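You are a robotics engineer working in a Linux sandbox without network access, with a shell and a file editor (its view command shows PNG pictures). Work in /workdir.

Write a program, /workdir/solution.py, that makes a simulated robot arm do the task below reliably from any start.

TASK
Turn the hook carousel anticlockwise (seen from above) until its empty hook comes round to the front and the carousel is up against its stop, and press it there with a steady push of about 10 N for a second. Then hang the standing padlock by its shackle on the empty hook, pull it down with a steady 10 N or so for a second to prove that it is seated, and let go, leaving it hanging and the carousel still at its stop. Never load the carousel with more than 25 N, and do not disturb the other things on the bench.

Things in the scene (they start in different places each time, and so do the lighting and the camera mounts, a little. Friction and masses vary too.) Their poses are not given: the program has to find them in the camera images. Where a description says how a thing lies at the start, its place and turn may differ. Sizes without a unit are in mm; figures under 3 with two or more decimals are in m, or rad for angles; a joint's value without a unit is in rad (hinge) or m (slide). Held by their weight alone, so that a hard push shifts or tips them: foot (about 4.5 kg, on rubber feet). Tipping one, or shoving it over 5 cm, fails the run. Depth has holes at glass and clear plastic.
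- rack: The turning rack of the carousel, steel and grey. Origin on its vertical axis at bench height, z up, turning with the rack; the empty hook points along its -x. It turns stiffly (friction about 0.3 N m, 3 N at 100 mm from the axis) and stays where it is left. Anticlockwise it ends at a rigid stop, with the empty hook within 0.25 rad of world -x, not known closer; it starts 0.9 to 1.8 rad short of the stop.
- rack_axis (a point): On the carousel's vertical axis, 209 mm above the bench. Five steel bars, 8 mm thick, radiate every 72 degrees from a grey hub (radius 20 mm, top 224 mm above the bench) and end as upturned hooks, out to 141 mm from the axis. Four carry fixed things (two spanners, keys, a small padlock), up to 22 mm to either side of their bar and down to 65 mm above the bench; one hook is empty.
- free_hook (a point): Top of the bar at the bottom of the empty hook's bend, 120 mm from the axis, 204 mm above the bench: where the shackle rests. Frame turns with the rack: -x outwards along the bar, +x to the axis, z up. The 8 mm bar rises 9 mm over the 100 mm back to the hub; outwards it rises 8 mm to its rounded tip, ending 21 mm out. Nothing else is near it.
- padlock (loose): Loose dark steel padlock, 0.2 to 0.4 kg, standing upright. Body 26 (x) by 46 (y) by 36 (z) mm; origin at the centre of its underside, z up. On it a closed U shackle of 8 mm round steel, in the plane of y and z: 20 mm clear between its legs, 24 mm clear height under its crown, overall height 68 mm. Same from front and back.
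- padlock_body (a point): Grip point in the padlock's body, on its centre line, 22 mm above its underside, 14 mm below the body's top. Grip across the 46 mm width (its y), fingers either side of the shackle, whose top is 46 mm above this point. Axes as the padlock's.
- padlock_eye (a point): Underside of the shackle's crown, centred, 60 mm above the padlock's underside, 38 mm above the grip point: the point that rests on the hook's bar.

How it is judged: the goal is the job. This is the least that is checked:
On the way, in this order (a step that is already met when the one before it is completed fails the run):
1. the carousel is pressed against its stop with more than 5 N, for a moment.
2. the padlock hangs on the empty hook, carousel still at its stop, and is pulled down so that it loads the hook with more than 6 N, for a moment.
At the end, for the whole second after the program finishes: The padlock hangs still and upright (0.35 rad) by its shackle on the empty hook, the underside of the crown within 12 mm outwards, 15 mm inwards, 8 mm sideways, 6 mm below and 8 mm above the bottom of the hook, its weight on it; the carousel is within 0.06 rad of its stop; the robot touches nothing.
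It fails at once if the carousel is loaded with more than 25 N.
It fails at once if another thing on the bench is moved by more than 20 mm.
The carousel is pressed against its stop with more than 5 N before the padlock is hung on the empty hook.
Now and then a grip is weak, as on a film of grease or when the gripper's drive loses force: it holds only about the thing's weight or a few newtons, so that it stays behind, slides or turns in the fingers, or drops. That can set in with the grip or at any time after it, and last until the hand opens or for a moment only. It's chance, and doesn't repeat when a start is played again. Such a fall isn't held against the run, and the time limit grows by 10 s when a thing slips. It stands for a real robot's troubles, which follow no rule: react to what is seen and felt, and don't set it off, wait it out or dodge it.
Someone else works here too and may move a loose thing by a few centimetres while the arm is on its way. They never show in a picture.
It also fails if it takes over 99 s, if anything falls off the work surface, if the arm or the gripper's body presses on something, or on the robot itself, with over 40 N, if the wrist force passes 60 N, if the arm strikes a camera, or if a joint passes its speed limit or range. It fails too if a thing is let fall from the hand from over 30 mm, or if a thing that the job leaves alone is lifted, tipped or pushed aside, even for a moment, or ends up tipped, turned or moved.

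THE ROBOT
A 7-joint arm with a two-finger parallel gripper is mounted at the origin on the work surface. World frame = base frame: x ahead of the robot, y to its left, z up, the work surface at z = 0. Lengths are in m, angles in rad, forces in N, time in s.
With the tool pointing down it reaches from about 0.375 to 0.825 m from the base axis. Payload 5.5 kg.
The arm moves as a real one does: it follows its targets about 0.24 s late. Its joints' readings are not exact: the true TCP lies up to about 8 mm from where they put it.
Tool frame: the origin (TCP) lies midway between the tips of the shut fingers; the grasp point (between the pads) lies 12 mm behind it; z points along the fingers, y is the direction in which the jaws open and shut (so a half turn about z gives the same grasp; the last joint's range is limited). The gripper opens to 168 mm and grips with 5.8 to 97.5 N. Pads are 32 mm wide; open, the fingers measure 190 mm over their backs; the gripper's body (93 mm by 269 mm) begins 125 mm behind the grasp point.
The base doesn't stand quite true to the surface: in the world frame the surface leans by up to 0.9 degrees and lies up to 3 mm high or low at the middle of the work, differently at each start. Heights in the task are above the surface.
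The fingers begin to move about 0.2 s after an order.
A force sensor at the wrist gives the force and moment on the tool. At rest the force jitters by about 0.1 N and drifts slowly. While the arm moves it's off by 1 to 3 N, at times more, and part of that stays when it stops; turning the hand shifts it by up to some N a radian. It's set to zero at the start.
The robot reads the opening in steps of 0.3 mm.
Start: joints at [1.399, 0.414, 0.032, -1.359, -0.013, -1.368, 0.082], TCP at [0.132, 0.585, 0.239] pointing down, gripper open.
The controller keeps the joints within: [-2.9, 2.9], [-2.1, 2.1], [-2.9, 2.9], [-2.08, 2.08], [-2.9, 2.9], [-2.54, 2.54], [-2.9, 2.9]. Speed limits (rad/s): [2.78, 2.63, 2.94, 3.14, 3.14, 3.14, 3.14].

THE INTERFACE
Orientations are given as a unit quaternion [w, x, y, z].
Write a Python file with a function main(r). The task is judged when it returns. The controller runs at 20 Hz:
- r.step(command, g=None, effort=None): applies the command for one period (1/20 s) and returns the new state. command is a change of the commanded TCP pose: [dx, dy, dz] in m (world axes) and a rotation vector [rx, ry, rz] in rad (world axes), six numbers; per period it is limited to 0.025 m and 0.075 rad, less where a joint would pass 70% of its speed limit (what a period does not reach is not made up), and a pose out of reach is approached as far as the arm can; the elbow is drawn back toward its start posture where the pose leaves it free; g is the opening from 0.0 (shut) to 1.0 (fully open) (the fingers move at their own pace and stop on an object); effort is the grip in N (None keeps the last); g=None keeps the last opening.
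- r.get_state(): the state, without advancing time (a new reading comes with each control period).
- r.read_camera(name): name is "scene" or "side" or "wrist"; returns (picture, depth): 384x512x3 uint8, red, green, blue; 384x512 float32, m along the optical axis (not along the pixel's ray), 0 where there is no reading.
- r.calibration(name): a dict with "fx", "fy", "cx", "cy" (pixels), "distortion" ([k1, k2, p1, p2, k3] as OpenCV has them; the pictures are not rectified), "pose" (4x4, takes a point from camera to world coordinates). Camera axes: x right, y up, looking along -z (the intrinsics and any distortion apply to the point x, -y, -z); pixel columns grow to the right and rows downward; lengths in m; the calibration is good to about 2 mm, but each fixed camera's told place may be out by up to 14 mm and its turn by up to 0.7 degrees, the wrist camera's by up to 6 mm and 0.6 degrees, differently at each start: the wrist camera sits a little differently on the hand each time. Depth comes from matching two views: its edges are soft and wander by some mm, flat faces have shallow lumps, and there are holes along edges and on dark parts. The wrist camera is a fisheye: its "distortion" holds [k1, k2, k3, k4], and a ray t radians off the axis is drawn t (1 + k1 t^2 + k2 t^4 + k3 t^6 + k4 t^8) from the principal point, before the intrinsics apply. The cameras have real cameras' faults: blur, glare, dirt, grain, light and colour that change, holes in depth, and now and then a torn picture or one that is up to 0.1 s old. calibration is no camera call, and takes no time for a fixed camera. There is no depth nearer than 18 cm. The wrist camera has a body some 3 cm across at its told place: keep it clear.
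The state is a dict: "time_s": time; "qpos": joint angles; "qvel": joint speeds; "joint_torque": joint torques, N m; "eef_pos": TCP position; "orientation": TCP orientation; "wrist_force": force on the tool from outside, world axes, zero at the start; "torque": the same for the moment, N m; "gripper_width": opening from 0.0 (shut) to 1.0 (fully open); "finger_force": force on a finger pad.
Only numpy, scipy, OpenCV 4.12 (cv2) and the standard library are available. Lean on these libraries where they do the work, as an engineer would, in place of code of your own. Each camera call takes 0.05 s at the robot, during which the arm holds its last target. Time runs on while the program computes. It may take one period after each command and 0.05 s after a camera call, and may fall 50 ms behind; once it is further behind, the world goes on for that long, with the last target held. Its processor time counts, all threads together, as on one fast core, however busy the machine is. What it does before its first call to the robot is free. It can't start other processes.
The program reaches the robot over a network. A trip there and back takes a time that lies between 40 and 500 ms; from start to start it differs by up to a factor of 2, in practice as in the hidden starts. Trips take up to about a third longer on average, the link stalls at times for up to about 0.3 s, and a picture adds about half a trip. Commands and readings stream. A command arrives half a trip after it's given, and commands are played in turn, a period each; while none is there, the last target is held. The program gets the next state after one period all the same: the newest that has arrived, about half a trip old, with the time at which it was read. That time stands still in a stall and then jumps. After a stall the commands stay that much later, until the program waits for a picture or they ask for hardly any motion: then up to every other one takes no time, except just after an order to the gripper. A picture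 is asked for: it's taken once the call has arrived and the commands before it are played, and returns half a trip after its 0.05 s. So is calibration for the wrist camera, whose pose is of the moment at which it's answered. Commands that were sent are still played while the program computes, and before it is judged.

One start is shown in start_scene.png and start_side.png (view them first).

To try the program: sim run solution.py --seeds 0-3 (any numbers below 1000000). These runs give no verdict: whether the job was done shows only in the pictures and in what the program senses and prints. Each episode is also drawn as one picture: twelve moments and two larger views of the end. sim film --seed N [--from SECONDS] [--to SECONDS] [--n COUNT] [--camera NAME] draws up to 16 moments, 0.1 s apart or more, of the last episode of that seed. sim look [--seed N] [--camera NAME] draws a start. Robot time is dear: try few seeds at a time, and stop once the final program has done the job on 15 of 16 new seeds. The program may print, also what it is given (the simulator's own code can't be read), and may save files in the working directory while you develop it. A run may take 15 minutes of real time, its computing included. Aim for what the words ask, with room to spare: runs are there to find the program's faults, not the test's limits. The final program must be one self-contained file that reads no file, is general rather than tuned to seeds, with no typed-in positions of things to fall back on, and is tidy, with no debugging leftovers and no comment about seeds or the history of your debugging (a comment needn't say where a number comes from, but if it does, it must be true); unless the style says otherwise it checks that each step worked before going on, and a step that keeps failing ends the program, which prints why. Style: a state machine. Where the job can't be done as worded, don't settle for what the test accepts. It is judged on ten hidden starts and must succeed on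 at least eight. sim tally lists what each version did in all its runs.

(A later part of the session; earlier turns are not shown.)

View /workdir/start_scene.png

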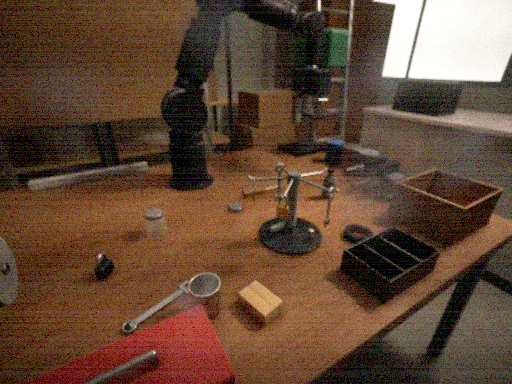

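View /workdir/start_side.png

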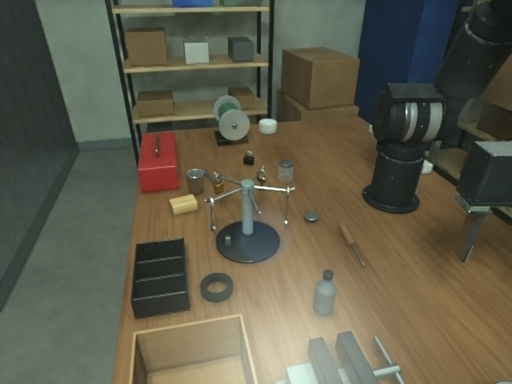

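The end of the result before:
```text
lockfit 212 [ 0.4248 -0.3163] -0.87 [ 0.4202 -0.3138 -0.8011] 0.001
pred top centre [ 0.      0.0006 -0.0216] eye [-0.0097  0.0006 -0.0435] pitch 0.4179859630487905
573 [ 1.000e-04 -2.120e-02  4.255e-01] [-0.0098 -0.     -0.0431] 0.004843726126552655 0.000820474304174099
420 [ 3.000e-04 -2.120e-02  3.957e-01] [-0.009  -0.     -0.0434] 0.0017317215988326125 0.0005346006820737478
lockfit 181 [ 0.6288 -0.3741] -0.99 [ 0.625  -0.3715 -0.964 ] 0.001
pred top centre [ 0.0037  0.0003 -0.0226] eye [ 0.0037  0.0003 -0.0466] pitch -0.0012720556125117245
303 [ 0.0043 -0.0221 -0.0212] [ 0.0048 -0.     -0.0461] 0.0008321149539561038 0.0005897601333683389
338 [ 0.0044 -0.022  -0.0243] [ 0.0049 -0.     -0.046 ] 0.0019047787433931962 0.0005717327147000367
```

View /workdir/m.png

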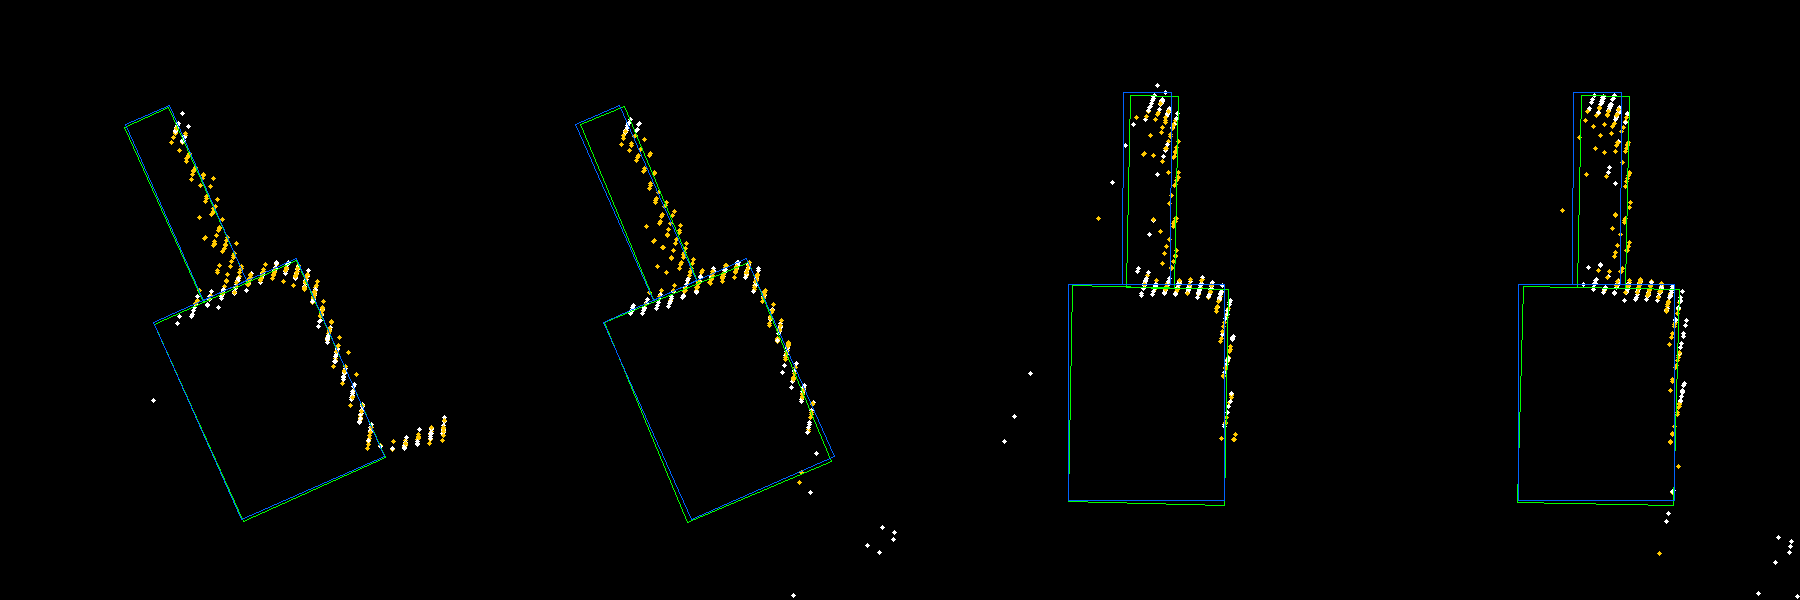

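```bash
cd /workdir; python3 - <<'E'
s=open('solution.py').read()
def rep(a,b,new):
    global s
    i=s.index(a);j=s.index(b,i);s=s[:i]+new+s[j:]
rep("    def settle(self","    def follow(self",'''    def advance(self, target=None, opening=None):
        """Like step, but sits out a stall of the link so that no blind commands pile up."""
        if not self.step(target, opening):
            while not self.step():
                pass

    def settle(self, timeout=1.5):
        """Waits until the arm is seen at rest on its target."""
        end = self.time + timeout
        while self.time < end:
            self.advance()
            error = np.linalg.norm(self.state["eef_pos"] - self.target[:3, 3])
            moved = np.linalg.norm(self.state["eef_pos"] - self.recent[-2]["eef_pos"])
            twist = (rotation_of(self.pose).inv() * rotation_of(self.target)).magnitude()
            if error < 0.0015 and moved < 0.0002 and twist < 0.008:
                break
        if error > 0.004 or twist > 0.03:
            self.target = self.pose
            return False
        return True

''')
rep("    def creep(self","# ---------------------------------------------------------------- cameras",'''    def creep(self, offset, speed, abort):
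        """Slow straight move into possible contact. False if `abort` cut it short."""
        count = max(int(np.linalg.norm(offset) / (speed * DT)), 1)
        for _ in range(count):
            self.advance(shifted(self.target, offset / count))
            if abort():
                return False
        return True

    def open_to(self, opening):
        self.step(opening=opening)
        end = self.time + 2.0
        while abs(self.opening - opening) > 0.002 and self.time < end:
            self.step()

    def clamp(self):
        """Shuts the fingers firmly, easing upwards meanwhile so that nothing is forced down."""
        self.step(shifted(self.target, 0.001 * UP), opening=0.0, effort=FIRM_GRIP)
        end = self.time + 1.2
        while self.state["finger_force"] < FIRM_GRIP / 2 and self.time < end:
            self.step(shifted(self.target, 0.0001 * UP))
        self.advance()

    def force_guard(self, limit):
        """A test that trips once the wrist force differs by `limit` from what it is now."""
        bias = self.mean("wrist_force")
        return lambda: np.linalg.norm(self.mean("wrist_force", 2) - bias) > limit

    def hold_force(self, measure, wanted, correct, abort=None):
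        """Calls correct(error) each period until measure() has stayed near `wanted` for over a
        second. Returns the mean force, or None on `abort` or when it takes too long."""
        since, forces, end = self.time, [], self.time + 7.0
        while self.time < end and not (abort and abort()):
            error = wanted - measure()
            correct(error)
            if abs(error) > 0.15 * wanted:
                since, forces = self.time, []
            forces.append(wanted - error)
            if self.time - since > 1.3:
                return np.mean(forces)
        return None


''')
rep("def hand_clearance","# ---------------------------------------------------------------- the job",'''def held_pose(x, z, pitch):
    """The padlock between the jaws, from the middle of its body's top and its pitch (tool frame)."""
    return frame([x, 0, z], Rotation.from_euler("YX", [pitch, np.pi])) @ frame(-LOCK_BODY[2] * UP)


def held_numbers(held):
    x, _, z = apply(held, LOCK_BODY[2] * UP)
    return np.array([x, z, np.arctan2(-held[0, 2], -held[2, 2])])


def fit_held_lock(view, expected):
    """The padlock's pose in the tool frame, wherever it has slid or turned to; None if unseen."""
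    points = apply(np.linalg.inv(view.hand), view.points[view.heights > 0.005].astype(float))
    points = points[(np.abs(points[:, 1]) < 0.019) & (np.hypot(points[:, 0], points[:, 2] + 0.02) < 0.05)]
    if len(points) < 60:
        return None
    fits = []
    for slide, turn in ((0, 0), (0.012, 0), (0.005, 0.6), (0.005, -0.6), (0.01, 1.2), (0.01, -1.2)):
        fits.append(least_squares(lambda x: lock_distance(apply(np.linalg.inv(held_pose(*x)), points)),
                                  held_numbers(expected) + [0, slide, turn], loss="cauchy",
                                  f_scale=0.0015, x_scale=[1, 1, 50], max_nfev=25))
        best = min(fits, key=lambda fit: fit.cost)
        agreement = np.mean(np.abs(best.fun) < 0.002)
        if agreement > 0.8:
            break
    print("held", len(points), held_numbers(expected).round(4), best.x.round(4), round(agreement, 2))
    return held_pose(*best.x) if agreement > 0.6 else None


def hand_clearance(hand, opening, obstacles):
    """Least gap between the obstacles and the hand as it comes in along its fingers."""
    local = apply(np.linalg.inv(hand), obstacles)
    local[:, 1] = np.abs(local[:, 1])
    body = box_distance(local, [0, 0, -BODY_BACK - 0.2], [*BODY_HALF, 0.2])
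    wrist = box_distance(local, [0.015, 0, -0.42], [0.07, 0.07, 0.2])
    fingers = box_distance(local, [0, (opening + FINGER_THICKNESS) / 2, -0.1],
                           [PAD_HALF, FINGER_THICKNESS / 2, 0.1])
    return min(body.min(), wrist.min(), fingers.min() + 0.005)


''')
s=s.replace('''    def __init__(self, picture, depth, rays, pose):
''','''    def __init__(self, picture, depth, rays, pose, hand=None):
        self.hand, self.depth = hand, depth
''').replace("self.rays, self.arm.pose @ self.mount)","self.rays, self.arm.pose @ self.mount, self.arm.pose)")
s=s.replace('''        return points[..., 2] - self.bench(points)
''','''        return points[..., 2] - self.bench(points)

    def clutter(self):
        """Thinned points of all that stands on the bench, without smeared edges or the fingers."""
        jump = ndimage.morphological_gradient(self.depth, size=3)
        points = self.cloud[self.valid & (jump < 0.04)].astype(float)
        local = apply(np.linalg.inv(self.hand), points)
        fingers = box_distance(local, [0, 0, -0.05], [0.03, 0.11, 0.065]) < 0
        points = points[(self.height(points) > 0.012) & ~fingers & (np.linalg.norm(points, axis=1) < 1.2)]
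        return points[np.unique(np.floor(points / 0.008) @ [1, 1e3, 1e6], return_index=True)[1]]
''')
s=s.replace("        self.arm.step()\n        return View","        self.arm.advance()\n        return View")
s=s.replace("arm.grip(STROKE)","arm.open_to(STROKE)")
s=s.replace('''            if not arm.step(self.astride(angle, ahead=gap)):
                while not arm.step():
                    pass
''','''            arm.advance(self.astride(angle, ahead=gap))
''')
s=s.replace("arm.move(self.astride(self.hook, ahead=gap + 0.001))","arm.step(self.astride(self.hook, ahead=gap + 0.002))")
rep("    def press_stop(self)","    def leave_bar",'''    def press_stop(self):
        """The arm stands still and the finger, which is free of the joints' friction, trims the push."""
        arm = self.arm
        arm.wait(0.6)
        opening = arm.opening

        def trim(error):
            nonlocal opening
            opening = max(opening - 2.5e-5 * error, arm.opening - 0.0003)
            arm.advance(opening=opening)

        force = arm.hold_force(self.finger_push, PUSH_FORCE, trim)
        if force is None:
            arm.step(opening=self.PUSH_OPENING)
            raise StepFailed("no steady push on the stop", self.turn_to_stop)
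        print(f"         pressed with {force:.1f} N", self.hook)
        self.leave_bar(self.hook)
        return self.check_stop

''')
s=s.replace("        print(np.round(self.candidates, 3))\n","        self.clutter = view.clutter()\n        print(np.round(self.candidates, 3))\n")
rep("    def plan_grasp(self)","def main(r)",'''    def plan_grasp(self):
        """The most upright grip across the body that keeps the hand clear of everything else."""
        others = lock_distance(apply(np.linalg.inv(self.lock), self.clutter)) > 0.02
        near = np.linalg.norm(self.clutter - self.lock[:3, 3], axis=1) < 0.5
        obstacles, plans = np.vstack([self.rack.hull(), self.clutter[others & near]]), []
        grip_point = apply(self.lock, UP * 0.024)
        outward = bearing(grip_point)
        for yaw in bearing(self.lock[:3, 0]) + np.array([0, np.pi]):
            twist = abs(wrap(yaw - outward))
            for lean in np.radians([0, 8, 16, 24, 30, 36]) if twist < 2.5 else ():
                rotation = hand_down(yaw, lean)
                hand = frame(grip_point + rotation.apply([-0.002, 0, GRASP_BACK]), rotation)
                gap = hand_clearance(hand, self.GRASP_OPENING, obstacles)
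                plans.append((100 * max(0.018 - gap, 0) + lean + 0.05 * twist, gap, hand))
        _, gap, hand = min(plans, key=lambda plan: plan[0])
        print("grasp gap", gap, rotation_of(hand).as_euler("ZYX").round(2))
        return hand if gap > 0.006 else None

    def grasp_padlock(self):
        arm = self.arm
        hand = self.plan_grasp()
        if hand is None:
            raise StepFailed("no room for the gripper at the padlock", self.check_stop)
        arm.move(hand @ frame(-0.14 / -hand[2, 2] * UP), speed=0.25)
        arm.move(hand @ frame(-0.08 * UP), speed=0.2)
        arm.settle()
        before, self.lock = self.lock, fit_standing_lock(self.wrist.view(), self.lock[:2, 3])
        if self.lock is None:
            raise StepFailed("lost sight of the padlock", self.check_stop)
        turned = wrap(bearing(self.lock[:3, 0]) - bearing(before[:3, 0]), np.pi)
        if np.linalg.norm(self.lock[:3, 3] - before[:3, 3]) > 0.008 or abs(turned) > 0.15:
            raise StepFailed("the padlock has moved", self.grasp_padlock)
        hand = frame(self.lock[:3, 3], Rotation.from_euler("z", turned)) @ shifted(hand, -before[:3, 3])
        ready, guard = hand @ frame(-0.07 * UP), arm.force_guard(7.0)
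        arm.move(ready)
        if not (arm.move(hand, speed=0.08, abort=guard) and arm.settle()) or guard():
            arm.move(ready)
            raise StepFailed("the hand met something on the way down", self.grasp_padlock)
        self.empty_force = arm.mean("wrist_force")
        self.held = held_pose(*held_numbers(np.linalg.inv(hand) @ self.lock))
        arm.clamp()
        return self.lift_padlock

    def grip_lost(self):
        return abs(self.arm.opening - LOCK_BODY[1]) > 0.004

    def lift_padlock(self):
        arm = self.arm
        start = arm.target
        if not self.grip_lost():
            arm.move(start @ frame(-0.010 * UP), speed=0.04)
            arm.settle()
        held = None if self.grip_lost() else fit_held_lock(self.wrist.view(), self.held)
        if held is None or np.linalg.norm(apply(held, LOCK_EYE * UP) - apply(self.held, LOCK_EYE * UP)) > 0.006:
            arm.open_to(self.GRASP_OPENING)
            arm.move(start @ frame(-0.08 * UP), speed=0.15)
            raise StepFailed("the padlock did not come up with the hand", self.grasp_padlock)
        self.held = held
        print("weight", self.empty_force - arm.mean("wrist_force"))
        return self.carry_padlock

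    def holding(self, radius, height):
        """Hand pose that holds the padlock upright on the hook's line, its underside at `height`."""
        lock = frame(self.rack.point(self.hook, radius, height), Rotation.from_euler("z", self.hook - np.pi))
        return lock @ np.linalg.inv(self.held)

    def carry_padlock(self):
        arm = self.arm
        front = frame(self.rack.point(self.hook, 0.19, 0.235), hand_down(self.hook - np.pi))
        backed = arm.target @ frame(-0.1 * UP)
        for goal in (backed, shifted(backed, UP * (front[2, 3] + 0.02 - backed[2, 3])), front):
            if not arm.move(goal, speed=0.2, abort=self.grip_lost):
                return self.dropped
        return self.aim_at_hook

    def dropped(self):
        self.arm.open_to(STROKE)
        self.arm.move(shifted(self.arm.target, UP * (CLEAR_HEIGHT - self.arm.target[2, 3])))
        self.arm.settle()
        self.wrist.view()
        self.candidates = []
        return self.check_stop

    def aim_at_hook(self):
        self.arm.settle()
        view = self.look_at_rack()
        if self.grip_lost():
            return self.dropped
        held = fit_held_lock(view, self.held) if view else None
        if held is None:
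            raise StepFailed("cannot see both hook and padlock", self.aim_at_hook)
        self.held, self.hook = held, self.rack.nearest(self.hook)
        return self.thread_shackle

    def thread_shackle(self):
        arm = self.arm
        arm.move(self.holding(0.180, 0.157), speed=0.15)
        arm.move(self.holding(0.153, 0.157), speed=0.05)
        arm.settle()
        arm.wait(0.2)
        self.hang_bias = arm.mean("wrist_force")
        guard = arm.force_guard(3.0)
        for radius, height, speed in ((0.134, 0.157, 0.006), (0.117, 0.149, 0.008)):
            if not arm.creep(self.holding(radius, height)[:3, 3] - arm.target[:3, 3], speed, guard):
                arm.move(self.holding(0.180, 0.157), speed=0.03)
                arm.move(frame(self.rack.point(self.hook, 0.19, 0.235), hand_down(self.hook - np.pi)))
                raise StepFailed("the padlock met the hook", self.aim_at_hook)
        return self.pull_padlock

    def pull_padlock(self):
        arm = self.arm
        seat = self.holding(0.117, HOOK_TOP - LOCK_EYE)[2, 3]

        def pull():
            return (arm.mean("wrist_force", 2) - self.hang_bias)[2]

        def lower(error):
            rate = np.clip(1.1e-4 * error if error > 0 else 6e-4 * min(error + 1.5, 0), -0.01, 0.0013)
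            arm.advance(shifted(arm.target, -UP * rate * DT))

        arm.creep(-0.011 * UP, 0.0015, lambda: pull() > 1.5)
        print("seat at", round(arm.pose[2, 3] - seat, 4))
        force = arm.hold_force(pull, PULL_FORCE, lower, lambda: arm.pose[2, 3] < seat - 0.006)
        print("pull", force, arm.mean("wrist_force") - self.hang_bias)
        return self.release_padlock

    def release_padlock(self):
        arm = self.arm
        arm.open_to(self.GRASP_OPENING)
        arm.move(shifted(arm.target, UP * (CLEAR_HEIGHT - arm.target[2, 3])), speed=0.12)
        return self.check_result

    def check_result(self):
        self.survey(self.hook)
        return None


''')
open('solution.py','w').write(s)
E
sim run rec.py --seeds 7-10
```

```text
seed 7: ran (52.78 s, 0.05 s of it while the program computed)
  peaks (forces smoothed over 0.04 s; joint_speed as a share of its limit): {'wrist_N': 14.58, 'joint_speed': 0.32}
  printed:
    /workdir/data/r_219748_64.pkl
      0.0 s  calibrate
    cal [[-1.4, -4.2, -1.0], [-2.1, -3.2, -1.0]]
      0.0 s  locate_carousel
      0.0 s  find_empty_hook
    rack [0.6032 0.1337 0.0076] [0.228 1.484 2.741 3.998 5.254] [27  0 24 24 63] [ True  True  True  True  True]
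      4.0 s  straddle_bar
      9.3 s  turn_to_stop
     14.7 s  press_stop
             pressed with 8.9 N 3.017138439931976
     19.9 s  check_stop
    rack [0.6034 0.1335 0.0081] [0.514 1.77  3.027 4.283 5.54 ] [59 52  0 54 36] [ True  True  True  True  True]
    [[ 1.046  0.428  0.297 -0.817]
     [ 1.139  0.428  0.306  2.506]
     [ 2.672  0.807  0.176 -1.849]
     [ 3.249  0.804  0.242 -3.095]
     [ 3.866  0.31   0.266  2.842]
     [ 3.97   0.804  0.264 -2.983]]
     21.2 s  find_padlock
    lockfit 145 [0.4261 0.3133] 2.65 [0.4245 0.3126 2.6663] 0.0017
     24.4 s  grasp_padlock
    grasp gap 0.04713435412772681 [-0.48  0.    3.14]
    lockfit 194 [0.4283 0.3111] 2.76 [0.4235 0.3109 2.685 ] 0.0012
     30.0 s  lift_padlock
    held 328 [ 0.002 -0.024 -0.   ] [ 0.0021 -0.0228 -0.0141] 0.94
    weight [ 0.10885601 -0.16908748  2.7249687 ]
     31.0 s  carry_padlock
     33.6 s  aim_at_hook
    rack [0.6025 0.1351 0.0078] [0.514 1.771 3.028 4.284 5.541] [79 66  0 64 56] [ True  True  True  True  True]
    held 322 [ 0.0021 -0.0228 -0.0141] [ 0.0022 -0.0229 -0.0048] 0.98
     34.8 s  thread_shackle
     42.0 s  pull_padlock
    seat at -0.0001
    pull 11.087063192155803 [ 1.20993364 -1.84685732 11.48801994]
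     48.3 s  release_padlock
     50.1 s  check_result
    rack [0.6036 0.1336 0.0079] [0.507 1.764 3.021 4.277 5.534] [66 52 84 51 40] [ True  True  True  True  True]
    Done: the padlock hangs on the empty hook, with the carousel at its stop.
seed 8: ran (30.61 s)
  peaks (forces smoothed over 0.04 s; joint_speed as a share of its limit): {'wrist_N': 13.7, 'joint_speed': 0.34}
  printed:
    /workdir/data/r_219748_302.pkl
      0.0 s  calibrate
    cal [[-3.3, -4.2, -0.5], [-2.1, -3.8, 1.0]]
      0.0 s  locate_carousel
      0.0 s  find_empty_hook
    rack [ 0.7035 -0.033   0.0038] [6.039 1.012 2.269 3.525 4.782] [47 59  0 20 39] [ True  True  True  True  True]
      4.6 s  straddle_bar
      9.0 s  turn_to_stop
     15.1 s  press_stop
             pressed with 10.9 N 3.2825584507487098
     18.6 s  check_stop
    rack [ 0.7038 -0.0333  0.005 ] [5.798 0.771 2.028 3.284 4.541] [44 54 47  0 49] [ True  True  True  True  True]
    [[3.606 0.308 0.774 2.677]]
     20.0 s  find_padlock
             failed: the thing looked at is not the padlock
     25.1 s  find_padlock
             failed: no padlock in sight
     25.1 s  check_stop
    rack [ 0.7036 -0.0333  0.0043] [5.794 0.768 2.025 3.281 4.538] [39 54 51  0 49] [ True  True  True  True  True]
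    []
     29.2 s  find_padlock
             failed: no padlock in sight
    Giving up: find_padlock keeps failing (no padlock in sight).
seed 9: ran (59.48 s)
  peaks (forces smoothed over 0.04 s; joint_speed as a share of its limit): {'wrist_N': 15.03, 'joint_speed': 0.3}
  printed:
    /workdir/data/r_219748_211.pkl
      0.0 s  calibrate
    cal [[-0.7, -0.8, 9.0], [-0.1, 1.4, -2.0]]
      0.0 s  locate_carousel
      0.0 s  find_empty_hook
    rack [0.5188 0.0956 0.0113] [5.896 0.869 2.126 3.382 4.639] [48 70  0 17 28] [ True  True  True  True  True]
      4.0 s  straddle_bar
      8.7 s  turn_to_stop
     15.3 s  press_stop
             pressed with 10.8 N 3.293049010352393
     18.9 s  check_stop
    rack [0.5188 0.0943 0.0114] [5.804 0.778 2.034 3.291 4.548] [43 59 51  0 62] [ True  True  True  True  True]
    [[ 0.815  0.528 -0.278 -1.571]
     [ 0.946  0.531 -0.284 -1.639]
     [ 3.531  0.731 -0.177 -0.916]
     [ 3.759  0.304  0.201 -3.073]]
     20.2 s  find_padlock
    lockfit 138 [ 0.5322 -0.2945] -1.86 [ 0.5303 -0.2949 -1.8146] 0.0017
     23.1 s  grasp_padlock
    grasp gap 0.08006888566905337 [-1.81  0.   -3.14]
    lockfit 76 [ 0.541  -0.3025] 2.54 [ 0.5275 -0.2946  1.2952] 0.0008
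     29.1 s  lift_padlock
    held 301 [ 0.002 -0.024  0.   ] [ 0.0008 -0.0209  0.0059] 0.96
    weight [ 0.27054522 -0.00435196  3.57282312]
     30.2 s  carry_padlock
     34.5 s  aim_at_hook
    rack [0.5185 0.0944 0.0118] [5.803 0.777 2.033 3.29  4.547] [52 79 61  0 67] [ True  True  True  True  True]
    held 284 [ 0.0008 -0.0209  0.0059] [ 0.0009 -0.021  -0.0132] 0.98
     35.7 s  thread_shackle
     43.2 s  pull_padlock
    seat at -0.0015
    pull None [-2.58732117 -0.57750347 13.07631388]
     55.2 s  release_padlock
     56.8 s  check_result
    rack [0.5187 0.0946 0.0113] [5.805 0.778 2.035 3.291 4.548] [38 61 56 64 52] [ True  True  True  True  True]
    Done: the padlock hangs on the empty hook, with the carousel at its stop.
seed 10: ran (58.02 s)
  peaks (forces smoothed over 0.04 s; joint_speed as a share of its limit): {'wrist_N': 17.13, 'joint_speed': 0.34}
  printed:
    /workdir/data/r_219748_318.pkl
      0.0 s  calibrate
    cal [[-4.1, -6.1, 5.0], [-4.3, -6.3, 9.0]]
      0.0 s  locate_carousel
      0.0 s  find_empty_hook
    rack [ 0.6436 -0.0493  0.0067] [0.374 1.63  2.887 4.144 5.4  ] [33  0 23 28 57] [ True  True  True  True  True]
      4.8 s  straddle_bar
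     10.0 s  turn_to_stop
     14.8 s  press_stop
             pressed with 10.7 N 2.9818794040062846
     18.0 s  check_stop
    rack [ 0.6443 -0.0488  0.0079] [0.454 1.711 2.968 4.224 5.481] [54 57  0 52 37] [ True  True  True  True  True]
    [[ 0.335  0.468  0.392  3.036]
     [ 0.856  0.472  0.394  3.014]
     [ 2.889  0.517 -0.031 -2.063]]
     19.3 s  find_padlock
    lockfit 140 [0.4681 0.4025] 2.77 [0.4675 0.4028 2.7701] 0.0017
     22.7 s  grasp_padlock
    grasp gap 0.07887393103219614 [-0.37  0.    3.14]
    lockfit 179 [0.4708 0.4002] 2.81 [0.4664 0.4014 2.76  ] 0.001
     28.3 s  lift_padlock
    held 301 [ 0.002 -0.024  0.   ] [ 0.0017 -0.0238 -0.0511] 0.92
    weight [-0.12771548 -0.16104283  3.75493329]
     29.4 s  carry_padlock
     33.7 s  aim_at_hook
    rack [ 0.6436 -0.0493  0.0076] [0.458 1.715 2.971 4.228 5.485] [79 62  0 65 59] [ True  True  True  True  True]
    held 279 [ 0.0017 -0.0238 -0.0511] [ 0.0017 -0.0239 -0.0401] 0.97
     35.1 s  thread_shackle
     42.4 s  pull_padlock
    seat at -0.0001
    pull None [ 0.30185695  0.8538819  11.96328437]
     53.5 s  release_padlock
     55.2 s  check_result
    rack [ 0.6438 -0.049   0.0077] [0.456 1.713 2.969 4.226 5.482] [57 52 80 54 34] [ True  True  True  True  True]
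    Done: the padlock hangs on the empty hook, with the carousel at its stop.
seed 7 drawn, picture: /workdir/pics/film_11_7.png
seed 8 drawn, picture: /workdir/pics/film_11_8.png
seed 9 drawn, picture: /workdir/pics/film_11_9.png
seed 10 drawn, picture: /workdir/pics/film_11_10.png
4 run
```

```bash
cd /workdir; python3 plot.py data/r_219748_64.pkl:13:53 data/r_219748_211.pkl:13:57 data/r_219748_318.pkl:13:55; cp m.png m2.png; python3 - <<'E'
from off2 import *
from viz import dimg
ims=[]
for f,ks in (('data/r_219748_302.pkl',[4,5,7]),('data/r_219748_211.pkl',[6,7,8])):
    o=load(f);P=[o['pics'][k][1] for k in ks]
    ims.append(np.hstack([cv2.resize(p[0][80:220,150:360,::-1],None,fx=3,fy=3,interpolation=cv2.INTER_CUBIC) for p in P]))
    ims.append(np.hstack([cv2.resize(dimg(p[1],.2,.56)[80:220,150:360],None,fx=3,fy=3,interpolation=0) for p in P]))
cv2.imwrite('m.png',np.vstack(ims))
E
```

View /workdir/m2.png

View /workdir/m.png

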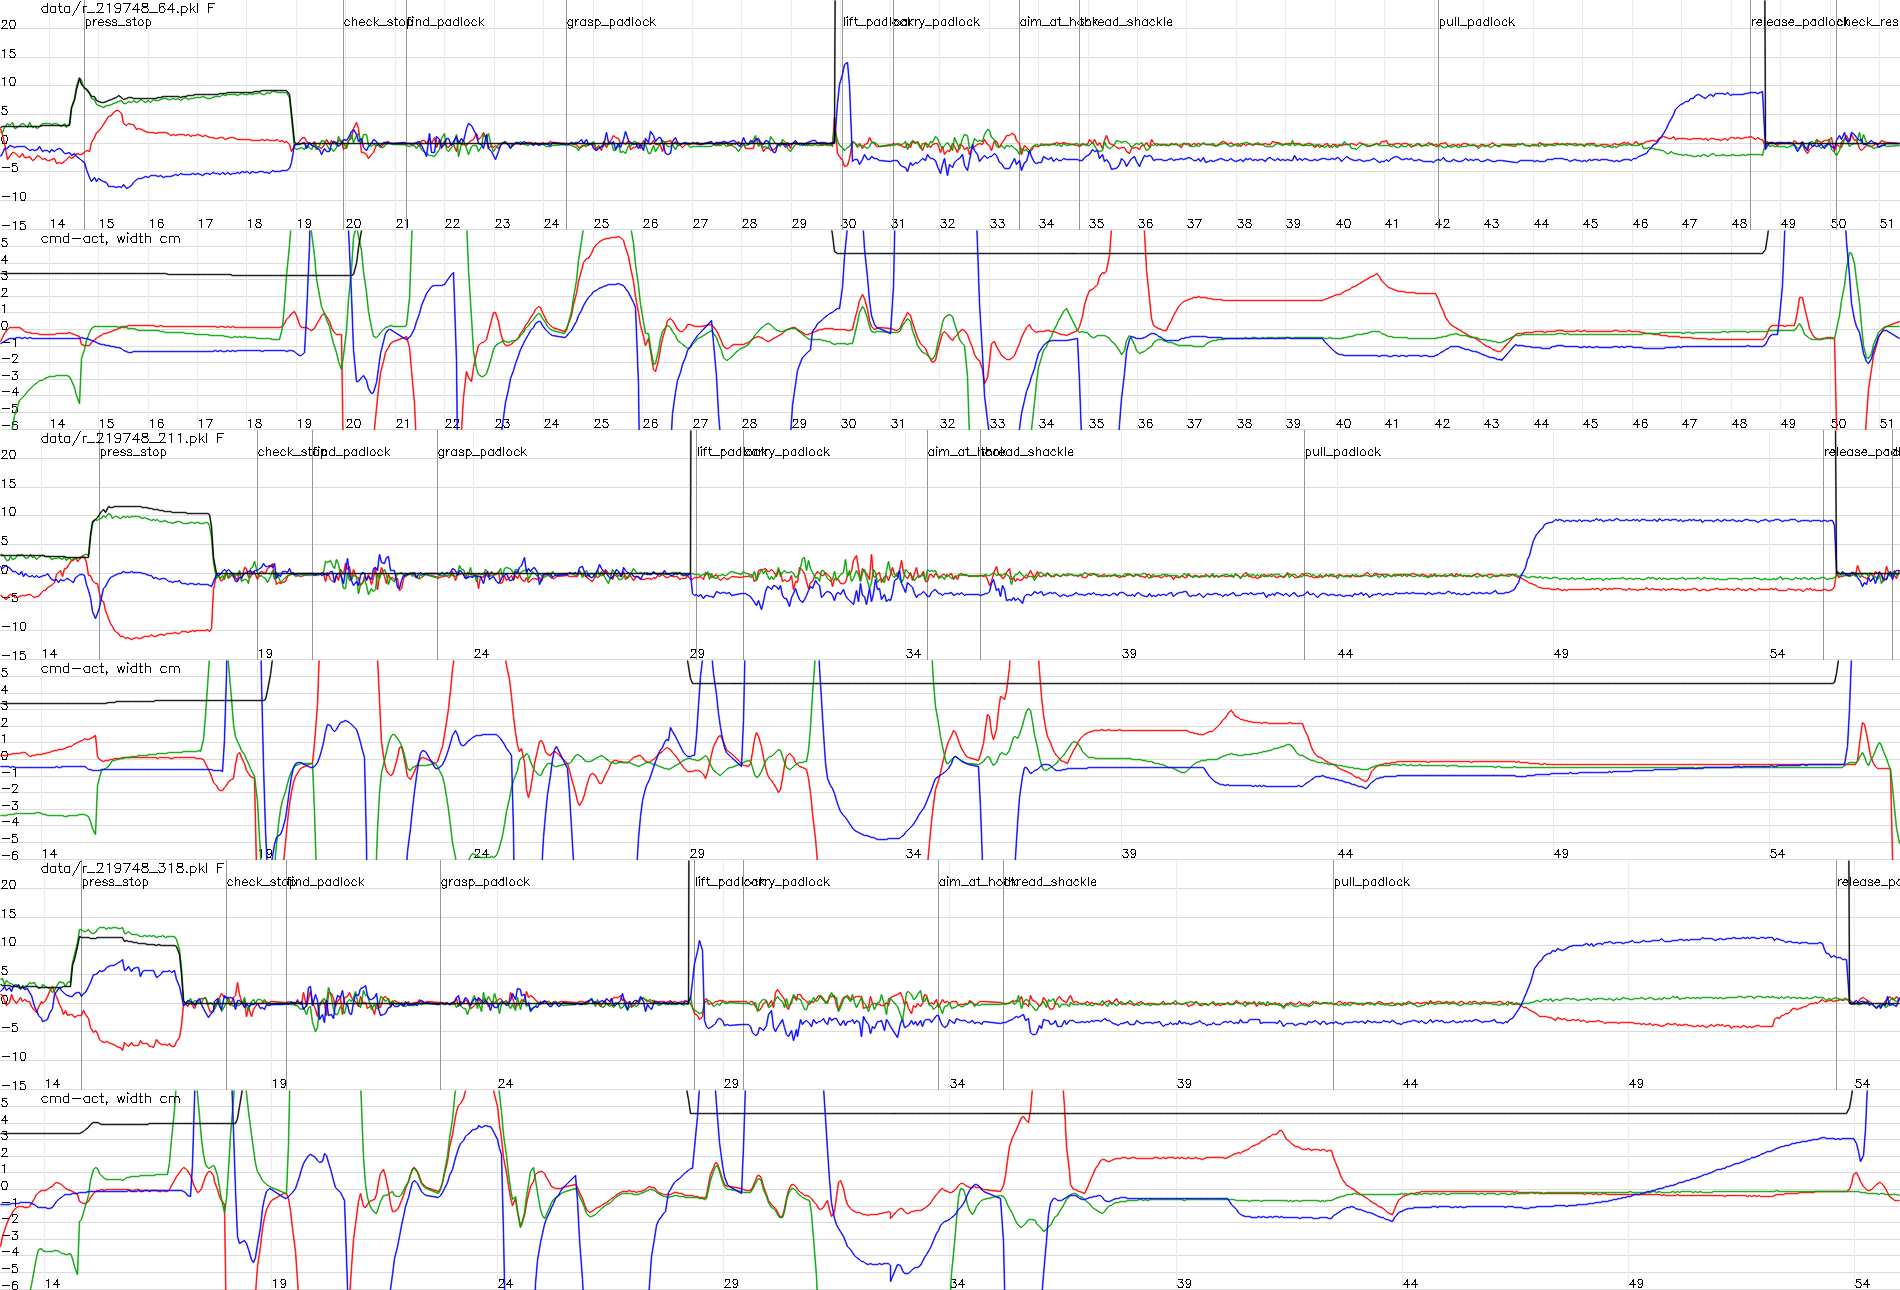

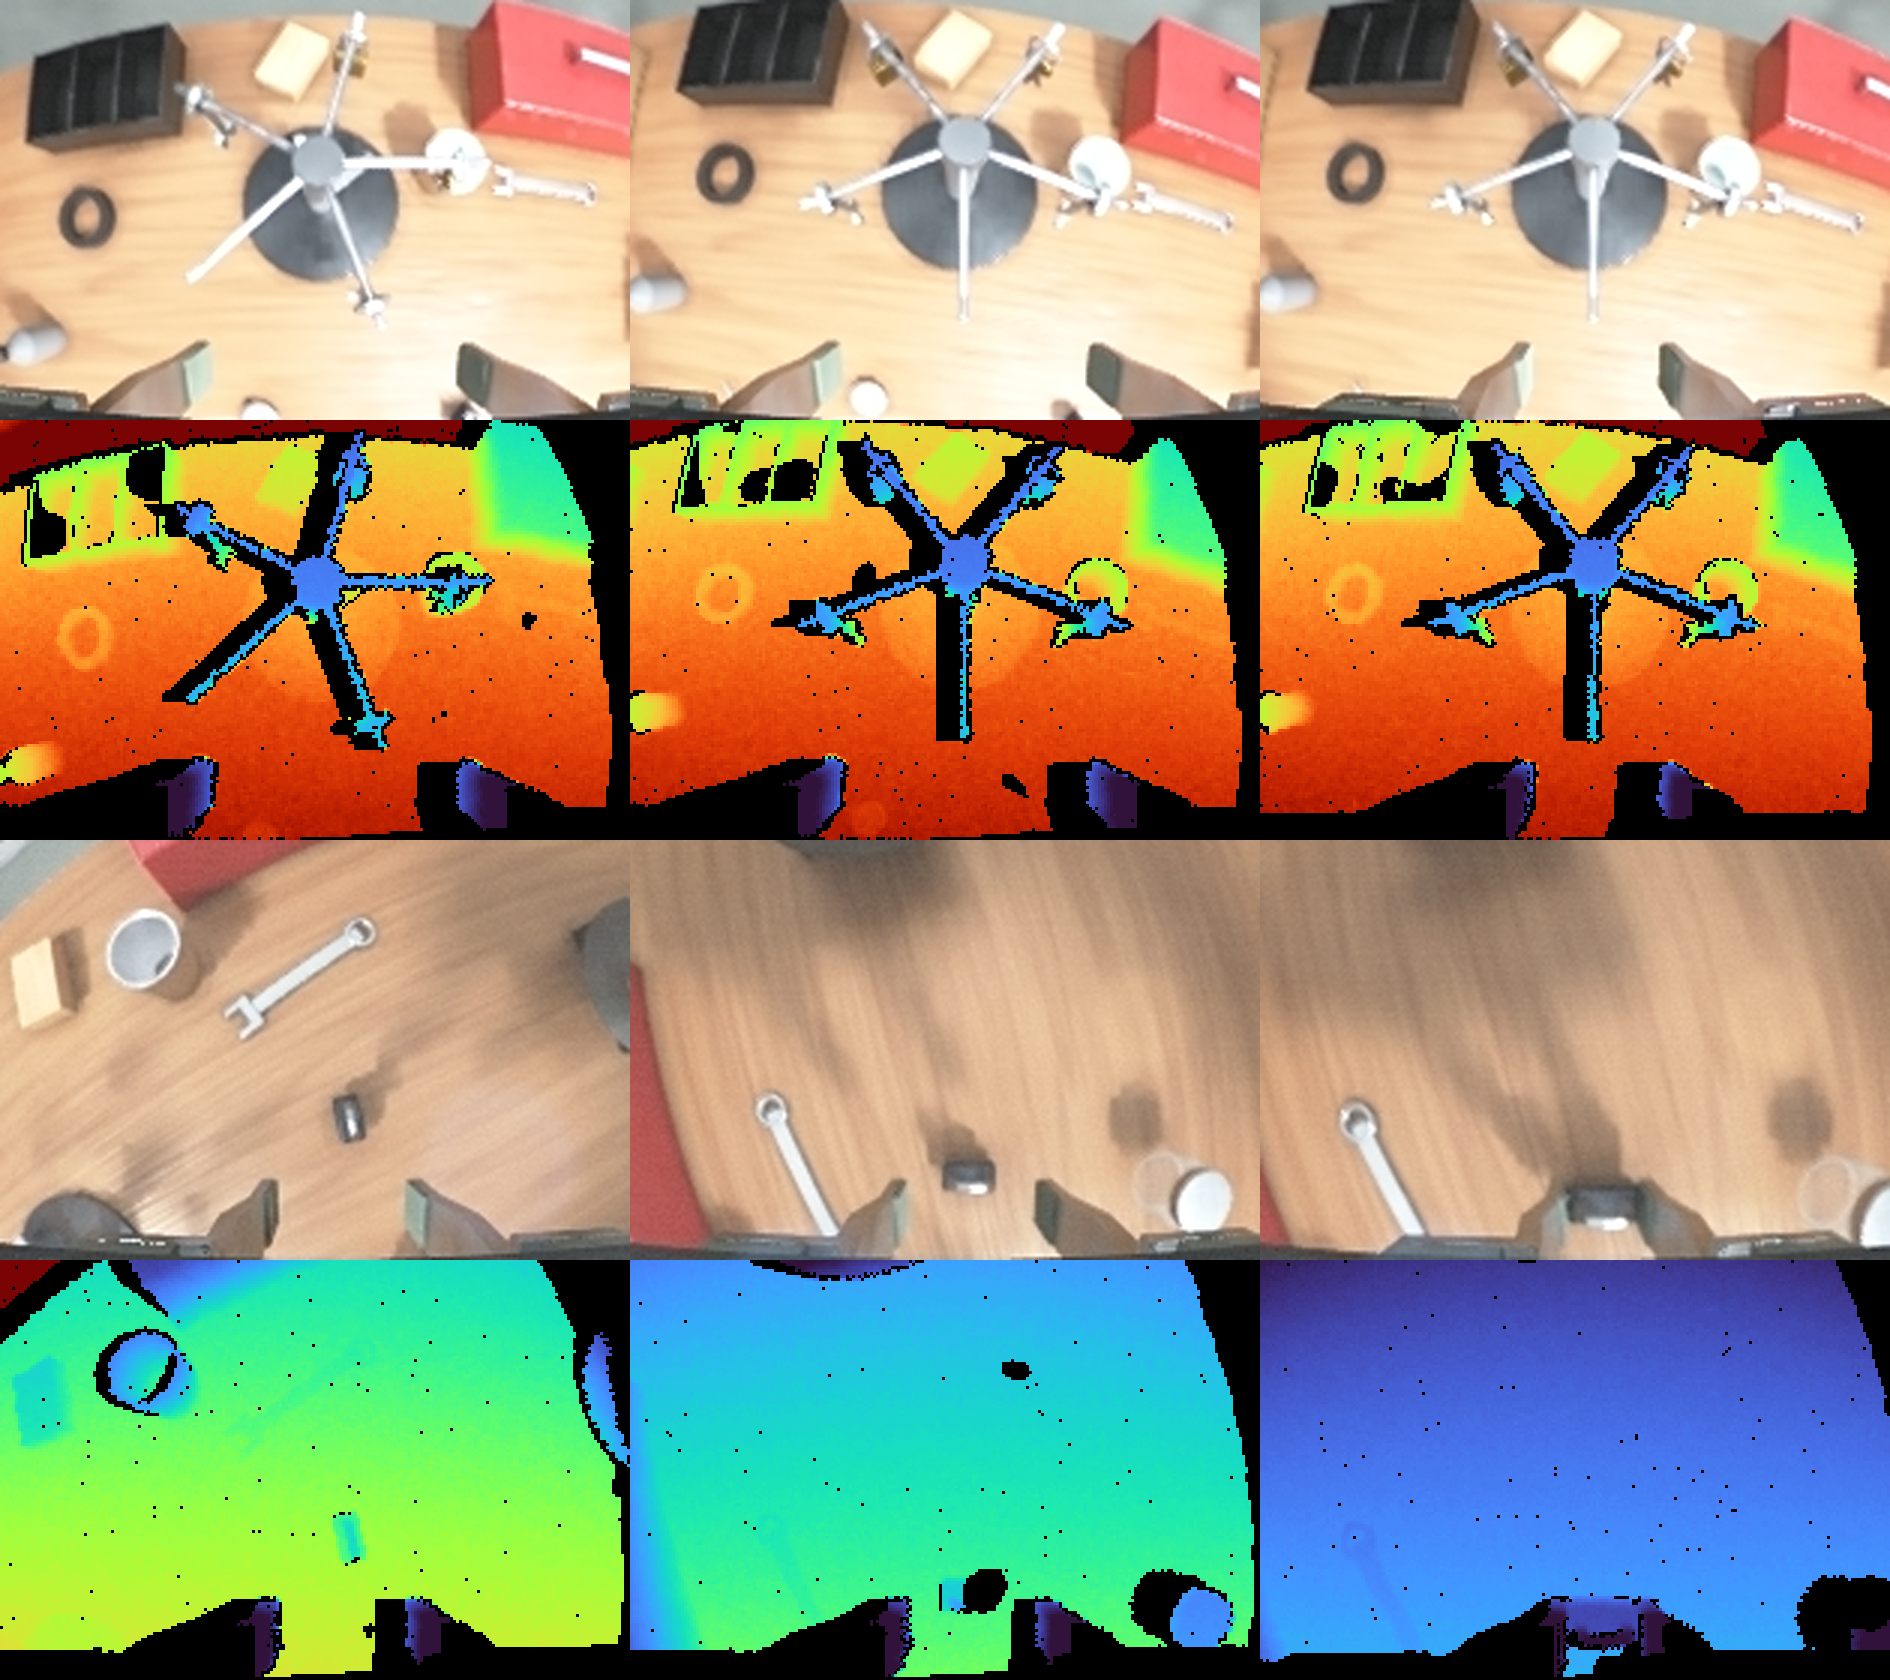

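```bash
cd /workdir; cat > an4.py <<'E'
from off2 import *
import glob,kin
from scipy.optimize import least_squares
np.set_printoptions(precision=4,suppress=True,linewidth=160)
fs=sorted(glob.glob('data/r_*.pkl'));O=[load(f) for f in fs]
S=[l[3] for o in O[:2] for l in o['log'][::25]]+[l[3] for l in O[0]['log'][560:820:5]]
def f(x):
    o=[]
    for s in S:
        p,Rm,_=kin.fk(s['qpos'],x,(1,-1,-1));o+=list(p-s['eef_pos'])+list(.3*(Rotation.from_matrix(Rm)*Rotation.from_quat(s['orientation'],scalar_first=True).inv()).as_rotvec())
    return np.r_[o,1e-3*x[[0,2,3,5,6,8,9]]]
r=least_squares(f,[0,.3,0,0,.5,0,0,.4,0,0,.4,3.]);print(r.x,np.std(r.fun))
print('q range',np.min([o['qpos'].min(0) for o in O],0),np.max([o['qpos'].max(0) for o in O],0))
ims=[];prof=np.zeros((400,1900,3),np.uint8)
from viz import dimg
for j,o in enumerate(O):
    ims.append(np.vstack([cv2.resize(dimg(o['pics'][k][1][1],.17,.5)[100:230,190:325],None,fx=2,fy=2,interpolation=0) for k in range(3)]))
    for k in range(3):
        v,H=view(o,k);T=apply(np.linalg.inv(H),v.points.astype(float))
        for sg,c in((1,(0,255,0)),(-1,(0,200,255))):
            for p in T[(abs(sg*T[:,1]-.084)<.016)&(T[:,0]<.012)&(T[:,0]>-.03)&(T[:,2]<.01)]: cv2.circle(prof,(int(j*300+(sg>0)*140+60+(sg*p[1]-.084)*10000),int(350+p[2]*5000)),1,c,-1)
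cv2.line(prof,(0,125),(1900,125),(255,255,255))
v,H=view(O[1],4);rr=np.linalg.norm(v.points[:,:2]-[.6916,-.1094],axis=1)
print([(round(a,3),np.median(v.heights[(abs(rr-a)<.003)&(v.heights<.08)]).round(3)) for a in np.arange(.025,.115,.005)])
im=np.hstack(ims);cv2.imwrite('m.png',np.vstack([np.pad(im,((0,0),(0,1900-im.shape[1]),(0,0))),prof]))
E
python3 an4.py
```

View /workdir/m.png

```text
[-0.0154  0.3036 -0.0008  0.0024  0.5009  0.0077 -0.0457  0.4134 -0.0017  0.0008  0.4318  3.1416] 0.004331216049309421
q range [-0.7227 -0.1535 -0.6872 -2.0558 -0.4141 -1.9178 -0.2846] [ 1.3985  0.9302  0.5594 -0.4935  0.1738 -0.8121  2.0812]
[(np.float64(0.025), np.float64(0.023)), (np.float64(0.03), np.float64(0.022)), (np.float64(0.035), np.float64(0.021)), (np.float64(0.04), np.float64(0.02)), (np.float64(0.045), np.float64(0.019)), (np.float64(0.05), np.float64(0.018)), (np.float64(0.055), np.float64(0.018)), (np.float64(0.06), np.float64(0.017)), (np.float64(0.065), np.float64(0.015)), (np.float64(0.07), np.float64(0.015)), (np.float64(0.075), np.float64(0.015)), (np.float64(0.08), np.float64(0.015)), (np.float64(0.085), np.float64(0.014)), (np.float64(0.09), np.float64(0.013)), (np.float64(0.095), np.float64(0.012)), (np.float64(0.1), np.float64(0.01)), (np.float64(0.105), np.float64(0.006)), (np.float64(0.11), np.float64(0.001))]
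```

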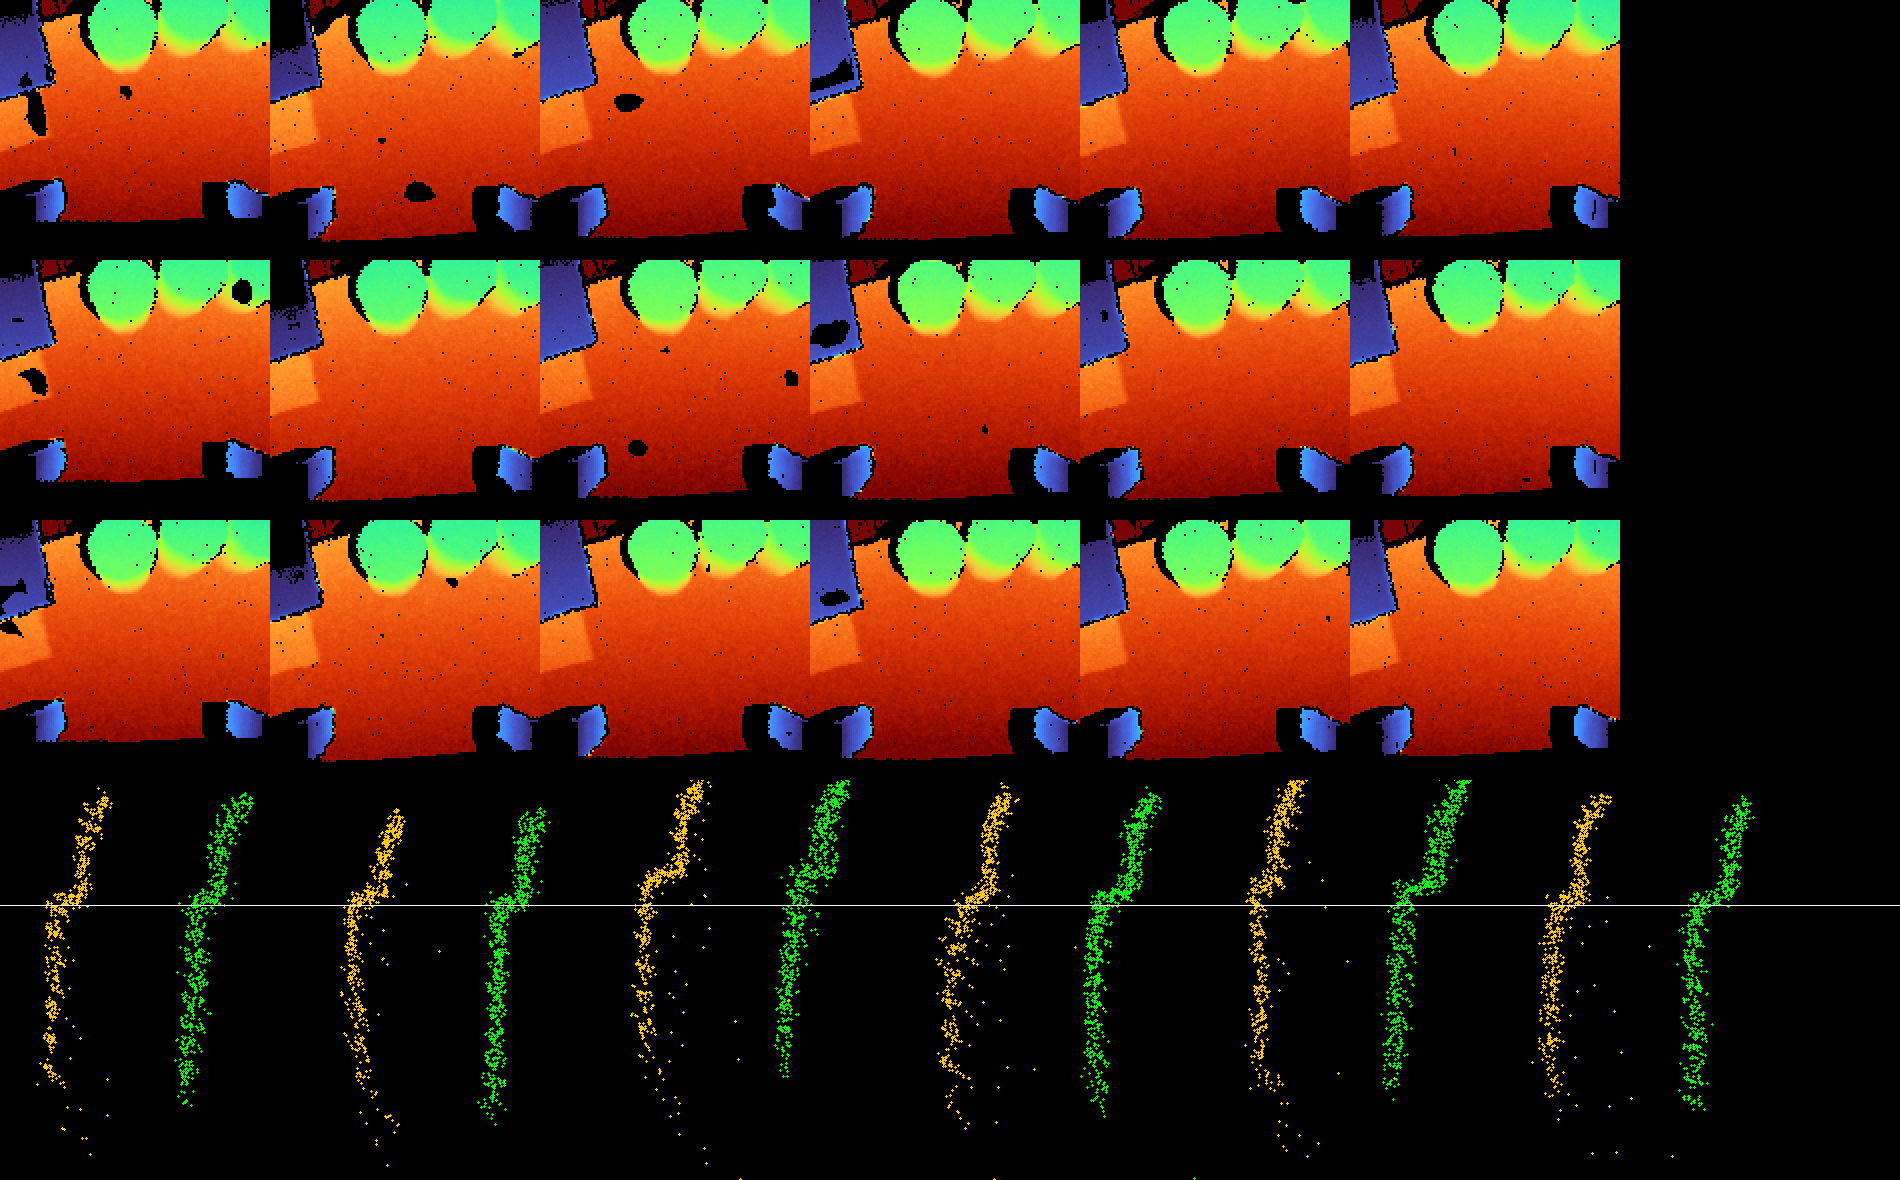

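```bash
cd /workdir; cat > an5.py <<'E'
from off2 import *
import glob
np.set_printoptions(precision=4,suppress=True,linewidth=160)
O=[load(f) for f in sorted(glob.glob('data/r_*.pkl'))]
S=[l[3] for o in O for l in o['log'][::12]]+[l[3] for l in O[0]['log'][560:820:3]]
Q=np.array([s['qpos'] for s in S]);P=np.array([s['eef_pos'] for s in S]);Rq=Rotation.from_quat([s['orientation'] for s in S],scalar_first=True)
AX=np.array([[0,0,1],[0,1,0],[0,0,1],[0,-1,0],[0,0,1],[0,-1,0],[0,0,1.]])
def fk(x,AX):
    R=Rotation.identity(len(Q));p=np.zeros((len(Q),3))
    for i in range(7):
        R=R*Rotation.from_rotvec(Q[:,i:i+1]*AX[i]);p=p+R.apply(x[3*i:3*i+3])
    return p,R*Rotation.from_euler('z',np.pi)
x0=np.array([0,0,.3,0,0,0,0,0,.5,0,0,0,0,0,.4,0,0,0,0,0,.43])
import itertools
for s3,s5,s7 in itertools.product((1,-1),repeat=3):
    A=AX.copy();A[2]*=s3;A[4]*=s5;A[6]*=s7
    e=(fk(x0,A)[1]*Rq.inv()).magnitude();print(s3,s5,s7,e.mean(),e.max())
r=least_squares(lambda x:np.r_[(fk(x,AX)[0]-P).ravel(),1e-2*(x-x0)],x0);print(r.x.reshape(7,3),np.std(r.fun))
E
python3 an5.py
```

```text
1 1 1 1.969329569499003e-16 7.775622495644356e-16
1 1 -1 0.698163872417666 3.1039480699353668
1 -1 1 0.061057087259905794 0.7276370998544393
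1 -1 -1 0.7193152539580723 3.127661177480588
-1 1 1 0.23302047996175376 1.374290163726512
-1 1 -1 0.7953104319358174 3.1393956638531666
-1 -1 1 0.2377028420334909 1.4077354037639693
-1 -1 -1 0.7961541870373268 3.1407060572852896
[[-0.      0.0499  0.335 ]
 [-0.      0.0499 -0.014 ]
 [-0.     -0.0413  0.486 ]
 [ 0.     -0.0413  0.0068]
 [-0.     -0.0299  0.4068]
 [-0.     -0.0299  0.0072]
 [-0.     -0.      0.4372]] 2.5100061726955365e-05
```

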